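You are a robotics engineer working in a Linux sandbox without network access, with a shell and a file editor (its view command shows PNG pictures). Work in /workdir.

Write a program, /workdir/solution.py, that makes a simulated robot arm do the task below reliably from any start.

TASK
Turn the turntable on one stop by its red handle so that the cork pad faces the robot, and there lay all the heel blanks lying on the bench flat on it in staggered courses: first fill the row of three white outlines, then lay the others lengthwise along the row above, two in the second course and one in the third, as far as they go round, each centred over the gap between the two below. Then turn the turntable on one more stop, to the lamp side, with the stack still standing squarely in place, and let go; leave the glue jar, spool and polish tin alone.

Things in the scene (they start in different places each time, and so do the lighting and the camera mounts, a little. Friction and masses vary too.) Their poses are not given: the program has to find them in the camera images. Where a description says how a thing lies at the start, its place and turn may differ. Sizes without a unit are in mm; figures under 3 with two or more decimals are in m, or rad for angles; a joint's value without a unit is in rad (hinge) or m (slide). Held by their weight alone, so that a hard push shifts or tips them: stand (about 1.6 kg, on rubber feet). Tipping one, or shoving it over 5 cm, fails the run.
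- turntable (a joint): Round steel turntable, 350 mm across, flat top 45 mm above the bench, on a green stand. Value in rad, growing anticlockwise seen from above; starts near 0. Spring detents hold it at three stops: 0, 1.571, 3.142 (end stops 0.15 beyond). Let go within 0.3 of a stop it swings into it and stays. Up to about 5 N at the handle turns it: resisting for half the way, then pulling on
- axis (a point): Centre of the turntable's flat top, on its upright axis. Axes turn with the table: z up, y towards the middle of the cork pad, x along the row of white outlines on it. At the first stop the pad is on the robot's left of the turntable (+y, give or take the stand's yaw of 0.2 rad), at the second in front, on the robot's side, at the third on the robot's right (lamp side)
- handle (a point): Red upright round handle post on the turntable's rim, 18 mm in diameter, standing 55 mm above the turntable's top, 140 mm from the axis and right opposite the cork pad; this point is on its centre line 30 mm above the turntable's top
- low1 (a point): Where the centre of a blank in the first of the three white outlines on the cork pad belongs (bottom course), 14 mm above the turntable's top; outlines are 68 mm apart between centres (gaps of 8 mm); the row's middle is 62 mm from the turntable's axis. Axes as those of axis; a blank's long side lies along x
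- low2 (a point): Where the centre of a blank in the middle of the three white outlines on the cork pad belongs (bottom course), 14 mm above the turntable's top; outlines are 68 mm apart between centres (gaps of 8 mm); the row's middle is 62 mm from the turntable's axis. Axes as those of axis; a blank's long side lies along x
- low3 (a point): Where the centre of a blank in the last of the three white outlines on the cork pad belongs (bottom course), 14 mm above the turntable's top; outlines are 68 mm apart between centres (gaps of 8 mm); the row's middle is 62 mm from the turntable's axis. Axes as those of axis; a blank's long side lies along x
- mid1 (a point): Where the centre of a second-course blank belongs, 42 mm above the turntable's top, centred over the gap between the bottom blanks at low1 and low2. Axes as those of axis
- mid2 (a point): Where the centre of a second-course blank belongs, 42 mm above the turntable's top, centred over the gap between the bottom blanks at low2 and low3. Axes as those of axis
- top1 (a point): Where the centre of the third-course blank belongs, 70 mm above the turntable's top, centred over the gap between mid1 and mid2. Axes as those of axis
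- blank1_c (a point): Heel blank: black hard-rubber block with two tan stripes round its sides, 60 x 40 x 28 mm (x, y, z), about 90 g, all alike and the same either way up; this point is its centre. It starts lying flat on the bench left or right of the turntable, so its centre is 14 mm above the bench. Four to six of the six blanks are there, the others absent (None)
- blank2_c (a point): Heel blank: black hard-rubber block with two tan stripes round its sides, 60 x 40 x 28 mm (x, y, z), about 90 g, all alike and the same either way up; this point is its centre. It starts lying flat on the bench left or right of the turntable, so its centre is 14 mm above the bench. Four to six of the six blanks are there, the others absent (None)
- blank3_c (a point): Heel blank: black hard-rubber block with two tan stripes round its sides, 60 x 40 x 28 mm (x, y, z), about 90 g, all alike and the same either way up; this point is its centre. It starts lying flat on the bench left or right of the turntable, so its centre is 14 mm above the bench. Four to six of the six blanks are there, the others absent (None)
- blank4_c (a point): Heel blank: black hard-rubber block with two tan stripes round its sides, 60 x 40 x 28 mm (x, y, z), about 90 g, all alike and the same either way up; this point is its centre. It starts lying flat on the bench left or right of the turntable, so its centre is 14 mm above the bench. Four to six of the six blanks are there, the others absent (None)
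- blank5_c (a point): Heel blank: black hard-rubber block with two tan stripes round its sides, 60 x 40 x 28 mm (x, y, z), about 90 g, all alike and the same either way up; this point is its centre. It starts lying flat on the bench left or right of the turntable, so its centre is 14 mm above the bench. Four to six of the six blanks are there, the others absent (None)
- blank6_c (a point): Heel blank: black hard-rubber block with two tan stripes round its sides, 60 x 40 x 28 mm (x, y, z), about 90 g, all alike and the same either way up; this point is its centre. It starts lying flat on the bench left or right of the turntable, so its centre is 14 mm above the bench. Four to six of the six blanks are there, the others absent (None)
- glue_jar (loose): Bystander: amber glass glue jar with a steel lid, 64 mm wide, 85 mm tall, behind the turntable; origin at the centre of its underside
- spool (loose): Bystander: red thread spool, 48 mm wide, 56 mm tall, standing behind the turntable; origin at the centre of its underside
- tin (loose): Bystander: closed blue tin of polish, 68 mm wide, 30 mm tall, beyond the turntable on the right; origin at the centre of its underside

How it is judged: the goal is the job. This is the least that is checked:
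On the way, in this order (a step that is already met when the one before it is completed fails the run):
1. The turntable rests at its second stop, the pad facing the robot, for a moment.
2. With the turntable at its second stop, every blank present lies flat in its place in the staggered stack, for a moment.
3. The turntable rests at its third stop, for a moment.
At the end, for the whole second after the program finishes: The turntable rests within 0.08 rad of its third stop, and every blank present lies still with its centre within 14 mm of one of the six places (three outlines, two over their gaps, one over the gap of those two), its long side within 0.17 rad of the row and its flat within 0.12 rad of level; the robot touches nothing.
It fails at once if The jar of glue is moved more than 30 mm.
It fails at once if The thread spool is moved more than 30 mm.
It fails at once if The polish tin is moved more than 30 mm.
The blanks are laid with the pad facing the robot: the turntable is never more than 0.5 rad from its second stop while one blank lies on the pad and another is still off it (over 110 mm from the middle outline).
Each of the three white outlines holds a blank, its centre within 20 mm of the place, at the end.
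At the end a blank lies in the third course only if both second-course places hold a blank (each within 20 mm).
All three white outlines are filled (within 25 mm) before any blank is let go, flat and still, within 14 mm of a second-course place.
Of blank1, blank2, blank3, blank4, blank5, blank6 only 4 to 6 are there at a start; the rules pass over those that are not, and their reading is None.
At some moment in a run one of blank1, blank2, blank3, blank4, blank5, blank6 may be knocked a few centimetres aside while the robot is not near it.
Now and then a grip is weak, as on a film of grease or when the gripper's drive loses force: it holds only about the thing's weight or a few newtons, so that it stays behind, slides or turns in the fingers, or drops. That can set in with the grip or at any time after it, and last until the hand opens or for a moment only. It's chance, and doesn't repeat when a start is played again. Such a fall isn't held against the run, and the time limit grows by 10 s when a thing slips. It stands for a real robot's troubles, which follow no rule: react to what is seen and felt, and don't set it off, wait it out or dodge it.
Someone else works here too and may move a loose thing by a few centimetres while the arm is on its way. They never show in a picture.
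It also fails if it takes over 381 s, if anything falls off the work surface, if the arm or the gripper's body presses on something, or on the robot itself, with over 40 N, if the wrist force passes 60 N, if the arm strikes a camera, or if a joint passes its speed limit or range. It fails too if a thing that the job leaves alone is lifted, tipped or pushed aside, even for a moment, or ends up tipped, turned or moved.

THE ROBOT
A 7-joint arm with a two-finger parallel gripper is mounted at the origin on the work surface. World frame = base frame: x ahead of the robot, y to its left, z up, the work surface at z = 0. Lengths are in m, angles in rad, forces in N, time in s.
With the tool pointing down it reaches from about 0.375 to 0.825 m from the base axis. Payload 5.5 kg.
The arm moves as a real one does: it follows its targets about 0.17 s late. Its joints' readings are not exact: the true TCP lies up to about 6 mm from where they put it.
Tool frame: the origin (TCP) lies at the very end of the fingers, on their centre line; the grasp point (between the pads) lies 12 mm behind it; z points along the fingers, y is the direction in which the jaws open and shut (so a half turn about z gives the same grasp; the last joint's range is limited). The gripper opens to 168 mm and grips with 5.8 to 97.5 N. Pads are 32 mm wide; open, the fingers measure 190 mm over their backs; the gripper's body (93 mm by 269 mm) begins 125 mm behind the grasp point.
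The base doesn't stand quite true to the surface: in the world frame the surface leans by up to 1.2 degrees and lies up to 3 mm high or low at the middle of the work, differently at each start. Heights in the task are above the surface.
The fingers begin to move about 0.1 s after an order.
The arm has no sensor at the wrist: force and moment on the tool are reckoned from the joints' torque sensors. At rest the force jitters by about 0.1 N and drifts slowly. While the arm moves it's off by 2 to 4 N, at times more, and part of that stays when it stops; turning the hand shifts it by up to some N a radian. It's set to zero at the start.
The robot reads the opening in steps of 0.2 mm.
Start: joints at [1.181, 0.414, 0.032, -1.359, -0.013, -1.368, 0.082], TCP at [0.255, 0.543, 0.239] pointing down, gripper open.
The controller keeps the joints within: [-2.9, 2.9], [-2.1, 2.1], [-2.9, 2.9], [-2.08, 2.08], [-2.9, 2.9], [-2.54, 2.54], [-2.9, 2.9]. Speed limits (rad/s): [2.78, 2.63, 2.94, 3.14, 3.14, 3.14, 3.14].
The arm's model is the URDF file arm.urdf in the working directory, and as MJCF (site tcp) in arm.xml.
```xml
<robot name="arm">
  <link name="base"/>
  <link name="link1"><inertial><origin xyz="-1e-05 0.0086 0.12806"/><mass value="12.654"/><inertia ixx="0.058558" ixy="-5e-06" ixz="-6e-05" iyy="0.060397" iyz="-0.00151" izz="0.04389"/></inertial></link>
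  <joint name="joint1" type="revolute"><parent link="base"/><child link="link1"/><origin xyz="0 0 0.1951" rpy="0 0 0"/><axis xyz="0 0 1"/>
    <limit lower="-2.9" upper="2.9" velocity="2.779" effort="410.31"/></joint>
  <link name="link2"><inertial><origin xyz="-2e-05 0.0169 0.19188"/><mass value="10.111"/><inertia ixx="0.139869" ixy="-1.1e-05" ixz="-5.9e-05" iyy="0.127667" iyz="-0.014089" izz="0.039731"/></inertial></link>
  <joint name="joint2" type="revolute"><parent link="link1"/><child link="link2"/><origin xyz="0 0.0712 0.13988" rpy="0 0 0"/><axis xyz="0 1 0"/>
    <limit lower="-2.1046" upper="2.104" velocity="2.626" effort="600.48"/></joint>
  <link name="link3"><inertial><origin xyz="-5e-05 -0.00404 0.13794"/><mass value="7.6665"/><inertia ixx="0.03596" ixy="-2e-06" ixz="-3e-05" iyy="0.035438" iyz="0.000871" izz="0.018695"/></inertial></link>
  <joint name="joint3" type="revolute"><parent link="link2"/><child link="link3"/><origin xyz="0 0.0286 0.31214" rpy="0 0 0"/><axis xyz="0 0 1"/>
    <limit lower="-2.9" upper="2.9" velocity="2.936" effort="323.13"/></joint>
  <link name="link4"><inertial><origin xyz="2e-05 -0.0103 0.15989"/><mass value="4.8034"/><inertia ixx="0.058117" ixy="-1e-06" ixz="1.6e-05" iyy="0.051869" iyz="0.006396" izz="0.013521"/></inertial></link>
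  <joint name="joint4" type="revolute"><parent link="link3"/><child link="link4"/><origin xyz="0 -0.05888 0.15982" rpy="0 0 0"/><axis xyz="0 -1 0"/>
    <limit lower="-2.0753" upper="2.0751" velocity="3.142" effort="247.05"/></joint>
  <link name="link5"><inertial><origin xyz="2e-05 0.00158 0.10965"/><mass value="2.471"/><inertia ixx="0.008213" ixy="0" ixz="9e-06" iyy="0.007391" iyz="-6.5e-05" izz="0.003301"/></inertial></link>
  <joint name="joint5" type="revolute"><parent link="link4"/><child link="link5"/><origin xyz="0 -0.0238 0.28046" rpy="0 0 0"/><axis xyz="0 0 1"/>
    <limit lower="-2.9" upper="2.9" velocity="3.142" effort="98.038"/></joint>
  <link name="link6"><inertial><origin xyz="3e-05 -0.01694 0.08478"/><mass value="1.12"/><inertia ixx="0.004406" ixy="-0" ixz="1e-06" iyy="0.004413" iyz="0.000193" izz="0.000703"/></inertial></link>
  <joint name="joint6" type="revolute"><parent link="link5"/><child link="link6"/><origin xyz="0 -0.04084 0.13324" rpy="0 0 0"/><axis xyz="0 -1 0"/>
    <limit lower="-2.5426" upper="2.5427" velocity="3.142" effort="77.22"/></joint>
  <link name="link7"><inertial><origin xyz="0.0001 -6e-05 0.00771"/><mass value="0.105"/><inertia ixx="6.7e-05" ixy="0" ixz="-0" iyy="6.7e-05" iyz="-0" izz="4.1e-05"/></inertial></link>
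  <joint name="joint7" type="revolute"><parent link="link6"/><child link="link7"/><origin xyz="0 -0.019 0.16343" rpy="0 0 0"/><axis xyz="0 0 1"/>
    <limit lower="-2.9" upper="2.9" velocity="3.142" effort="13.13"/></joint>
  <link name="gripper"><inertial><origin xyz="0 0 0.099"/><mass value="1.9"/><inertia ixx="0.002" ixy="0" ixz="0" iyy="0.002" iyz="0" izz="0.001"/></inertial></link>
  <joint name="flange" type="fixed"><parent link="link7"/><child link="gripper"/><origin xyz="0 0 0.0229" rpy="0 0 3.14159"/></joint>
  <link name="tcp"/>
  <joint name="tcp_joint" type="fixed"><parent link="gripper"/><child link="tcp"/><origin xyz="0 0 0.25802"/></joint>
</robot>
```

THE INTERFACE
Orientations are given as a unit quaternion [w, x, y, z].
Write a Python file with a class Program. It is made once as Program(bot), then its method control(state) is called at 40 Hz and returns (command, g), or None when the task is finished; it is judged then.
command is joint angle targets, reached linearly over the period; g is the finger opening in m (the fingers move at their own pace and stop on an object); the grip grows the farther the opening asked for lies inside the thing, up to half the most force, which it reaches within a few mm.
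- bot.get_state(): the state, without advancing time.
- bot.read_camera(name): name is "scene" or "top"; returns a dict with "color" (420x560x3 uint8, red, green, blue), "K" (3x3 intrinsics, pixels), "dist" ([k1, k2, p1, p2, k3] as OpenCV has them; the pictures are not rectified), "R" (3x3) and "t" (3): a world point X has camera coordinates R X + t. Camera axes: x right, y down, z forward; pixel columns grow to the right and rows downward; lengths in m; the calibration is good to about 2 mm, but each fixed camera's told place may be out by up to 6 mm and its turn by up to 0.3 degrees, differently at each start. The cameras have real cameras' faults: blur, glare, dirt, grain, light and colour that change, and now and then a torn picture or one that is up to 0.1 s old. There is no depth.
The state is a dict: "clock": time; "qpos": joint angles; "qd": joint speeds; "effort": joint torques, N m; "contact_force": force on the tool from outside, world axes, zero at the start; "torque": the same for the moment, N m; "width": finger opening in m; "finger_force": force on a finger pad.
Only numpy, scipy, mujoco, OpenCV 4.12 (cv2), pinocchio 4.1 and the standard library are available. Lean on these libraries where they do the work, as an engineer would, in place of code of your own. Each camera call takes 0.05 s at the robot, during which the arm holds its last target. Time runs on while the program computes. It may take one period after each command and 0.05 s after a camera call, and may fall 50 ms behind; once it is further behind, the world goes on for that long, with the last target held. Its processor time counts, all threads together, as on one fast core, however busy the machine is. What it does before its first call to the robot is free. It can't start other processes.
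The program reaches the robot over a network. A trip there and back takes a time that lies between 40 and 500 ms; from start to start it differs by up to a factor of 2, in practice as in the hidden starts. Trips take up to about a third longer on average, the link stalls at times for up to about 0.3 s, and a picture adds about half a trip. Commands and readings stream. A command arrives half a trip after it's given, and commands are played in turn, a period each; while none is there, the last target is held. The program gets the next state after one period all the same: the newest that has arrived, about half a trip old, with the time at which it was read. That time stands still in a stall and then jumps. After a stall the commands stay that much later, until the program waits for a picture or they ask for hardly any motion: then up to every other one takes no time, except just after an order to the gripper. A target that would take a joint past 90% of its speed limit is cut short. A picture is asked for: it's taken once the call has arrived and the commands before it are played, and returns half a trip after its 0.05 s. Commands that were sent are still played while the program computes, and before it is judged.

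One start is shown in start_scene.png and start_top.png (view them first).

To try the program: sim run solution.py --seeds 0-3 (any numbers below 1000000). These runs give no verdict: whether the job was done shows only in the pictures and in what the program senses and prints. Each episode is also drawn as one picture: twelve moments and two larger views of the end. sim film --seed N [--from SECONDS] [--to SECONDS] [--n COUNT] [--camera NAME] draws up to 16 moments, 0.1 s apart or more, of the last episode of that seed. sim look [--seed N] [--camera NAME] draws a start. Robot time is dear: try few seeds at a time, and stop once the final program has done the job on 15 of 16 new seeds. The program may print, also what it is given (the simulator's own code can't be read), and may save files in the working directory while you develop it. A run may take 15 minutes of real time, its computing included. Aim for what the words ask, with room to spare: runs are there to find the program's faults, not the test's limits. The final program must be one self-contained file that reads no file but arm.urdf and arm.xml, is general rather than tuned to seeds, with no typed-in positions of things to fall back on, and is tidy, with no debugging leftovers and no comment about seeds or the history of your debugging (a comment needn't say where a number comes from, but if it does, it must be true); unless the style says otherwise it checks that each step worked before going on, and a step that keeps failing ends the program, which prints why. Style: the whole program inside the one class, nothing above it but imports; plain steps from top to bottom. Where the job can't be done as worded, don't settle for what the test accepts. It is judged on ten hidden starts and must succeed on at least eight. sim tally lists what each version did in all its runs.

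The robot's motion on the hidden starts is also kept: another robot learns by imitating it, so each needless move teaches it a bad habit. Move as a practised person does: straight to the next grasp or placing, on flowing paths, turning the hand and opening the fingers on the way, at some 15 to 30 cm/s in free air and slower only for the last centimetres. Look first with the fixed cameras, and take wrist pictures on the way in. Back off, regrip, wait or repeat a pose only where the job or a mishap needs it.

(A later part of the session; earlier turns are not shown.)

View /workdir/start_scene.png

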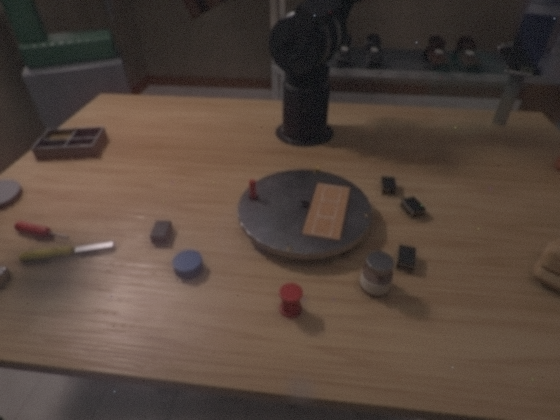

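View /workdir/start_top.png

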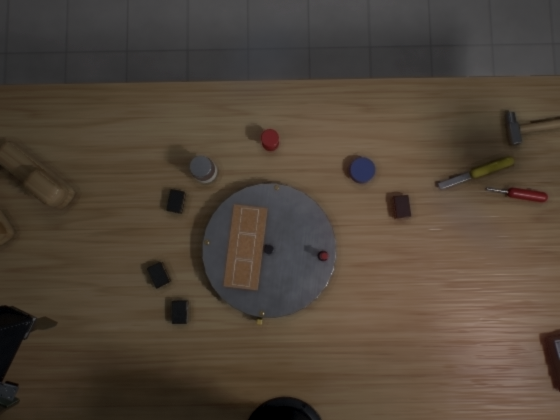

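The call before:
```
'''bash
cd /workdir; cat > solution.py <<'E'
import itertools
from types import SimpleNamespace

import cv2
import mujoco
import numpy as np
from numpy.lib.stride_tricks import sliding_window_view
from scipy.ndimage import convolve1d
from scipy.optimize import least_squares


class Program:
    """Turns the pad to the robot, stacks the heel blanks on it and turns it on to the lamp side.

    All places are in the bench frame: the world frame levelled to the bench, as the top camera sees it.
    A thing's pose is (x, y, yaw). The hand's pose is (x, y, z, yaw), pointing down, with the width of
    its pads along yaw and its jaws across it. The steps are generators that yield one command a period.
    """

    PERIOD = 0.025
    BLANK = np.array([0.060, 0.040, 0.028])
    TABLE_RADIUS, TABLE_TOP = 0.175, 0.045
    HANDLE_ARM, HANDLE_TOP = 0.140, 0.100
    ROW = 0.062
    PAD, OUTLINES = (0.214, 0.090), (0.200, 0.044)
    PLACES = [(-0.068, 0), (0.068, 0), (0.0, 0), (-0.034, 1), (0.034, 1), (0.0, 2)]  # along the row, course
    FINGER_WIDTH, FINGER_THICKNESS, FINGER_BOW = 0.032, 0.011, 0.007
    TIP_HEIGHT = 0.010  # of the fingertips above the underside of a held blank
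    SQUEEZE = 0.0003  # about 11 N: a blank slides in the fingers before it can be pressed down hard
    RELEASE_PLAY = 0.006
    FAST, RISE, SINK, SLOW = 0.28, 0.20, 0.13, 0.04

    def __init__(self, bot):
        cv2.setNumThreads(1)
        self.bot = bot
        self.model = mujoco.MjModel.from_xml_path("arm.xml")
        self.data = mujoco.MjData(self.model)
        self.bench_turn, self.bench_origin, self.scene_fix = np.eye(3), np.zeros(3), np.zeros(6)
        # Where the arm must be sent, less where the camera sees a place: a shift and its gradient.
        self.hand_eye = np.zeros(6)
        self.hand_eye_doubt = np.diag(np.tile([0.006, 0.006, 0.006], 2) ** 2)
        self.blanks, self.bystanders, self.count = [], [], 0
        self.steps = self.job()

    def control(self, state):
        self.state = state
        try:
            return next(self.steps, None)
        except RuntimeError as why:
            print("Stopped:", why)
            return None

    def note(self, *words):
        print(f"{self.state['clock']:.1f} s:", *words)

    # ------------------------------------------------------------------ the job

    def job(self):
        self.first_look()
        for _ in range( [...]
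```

View /workdir/a.png

```text
table [ 0.    -0.128  0.   ] [0.5489 0.0289 0.0252]
6 blanks found [0.5489 0.0289 0.0252] [0.0201 0.0055 0.9998]
table [-0.128  0.    -1.28 ] [0.5489 0.0289 0.0254]
sight True [1.03   0.6133 0.    ]
sight False [ 0.7177 -0.045   0.    ]
[ 0.7009 -0.224   0.7689 -0.004   0.7409  0.212 ] [0.3382 0.2774 0.2682] 0.0 0.013 0 1 [0.8693 0.0983 0.0322 0.0362]
table [ 0.128  0.    -0.64 ] [ 0.5009 -0.015  -0.1624]
5 blanks found [ 0.5009 -0.015  -0.1624] [0.0104 0.0176 0.9998]
table [0.  0.  1.6] [ 0.5009 -0.015  -0.1608]
sight True [ 0.0136 -0.4265  0.    ]
sight False [ 2.869 -0.519  0.   ]
[ 0.6888 -0.236   0.7368  0.076   0.7528  0.256 ] [0.4268 0.2221 0.0662] 0.0 0.01 0 1 [1.0215 0.073  0.0352 0.0371]
table [0. 0. 0.] [0.5824 0.0078 0.162 ]
5 blanks found [0.5824 0.0078 0.162 ] [-0.0187  0.0005  0.9998]
table [-0.128  0.    -1.28 ] [0.5823 0.0078 0.1601]
sight True [-2.1965  0.6     0.    ]
sight False [1.2368 0.4642 0.    ]
[ 0.7144 -0.22    0.8144  0.016   0.7584  0.22  ] [ 0.3176  0.3149 -0.1066] 0.0 0.013 0 1 [1.4593 0.1049 0.0379 0.0377]
table [ 0.32 -0.32  1.6 ] [ 0.5132 -0.0236 -0.1879]
4 blanks found [ 0.5132 -0.0236 -0.1879] [0.0022 0.0134 0.9999]
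table [0. 0. 0.] [ 0.5132 -0.0236 -0.1879]
sight True [-0.9028 -1.0806  0.    ]
sight False [-2.2457  0.74    0.    ]
[ 0.7491 -0.204   0.7931  0.016   0.7411  0.212 ] [0.3379 0.326  0.067 ] 0.0 0.013 0 1 [0.9354 0.0721 0.0319 0.0283]
table [-0.128  0.    -0.64 ] [ 0.4983 -0.0183 -0.0958]
4 blanks found [ 0.4983 -0.0183 -0.0958] [-0.006   0.0203  0.9998]
table [-0.128  0.    -1.28 ] [ 0.4982 -0.0183 -0.0971]
sight True [-0.0301  0.7738  0.    ]
sight False [3.8572 2.1164 0.    ]
[ 0.7143 -0.224   0.7943 -0.004   0.7023  0.264 ] [0.4113 0.2732 0.0702] 0.0 0.013 0 1 [1.1758 0.1025 0.0424 0.0488]
table [0. 0. 0.] [ 0.506   0.0385 -0.1565]
6 blanks found [ 0.506   0.0385 -0.1565] [-0.0164  0.0013  0.9999]
table [0. 0. 0.] [ 0.506   0.0385 -0.1565]
sight True [0.8156 0.4036 0.    ]
sight False [1.1665 0.7213 0.    ]
[ 0.71  -0.236  0.766  0.     0.75   0.244] [0.4375 0.2768 0.0586] 0.0 0.013 0 1 [0.9175 0.0836 0.0371 0.0432]
table [0.192 0.    0.   ] [ 0.5076 -0.0241 -0.0415]
5 blanks found [ 0.5076 -0.0241 -0.0415] [-0.0132  0.0048  0.9999]
table [0.128 0.    1.6  ] [ 0.5076 -0.0241 -0.0399]
sight True [-1.6911  0.9835  0.    ]
sight False [ 0.082  -1.6809  0.    ]
[ 0.7075 -0.168   0.7555  0.004   0.7435  0.256 ] [ 0.3279  0.3066 -0.2346] 0.0 0.013 0 1 [0.9309 0.0739 0.0323 0.035 ]
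table [0. 0. 0.] [ 0.5444  0.0239 -0.1225]
5 blanks found [ 0.5444  0.0239 -0.1225] [0.0093 0.0111 0.9999]
table [0. 0. 0.] [ 0.5444  0.0239 -0.1225]
sight True [-1.2933  0.1167  0.    ]
sight False [ 1.4588 -0.9559  0.    ]
[ 0.7484 -0.284   0.8004 -0.028   0.7284  0.24  ] [0.4991 0.2247 0.2208] 1.5707963267948966 0.013 0 1 [0.9624 0.0752 0.0627 0.0526]
```

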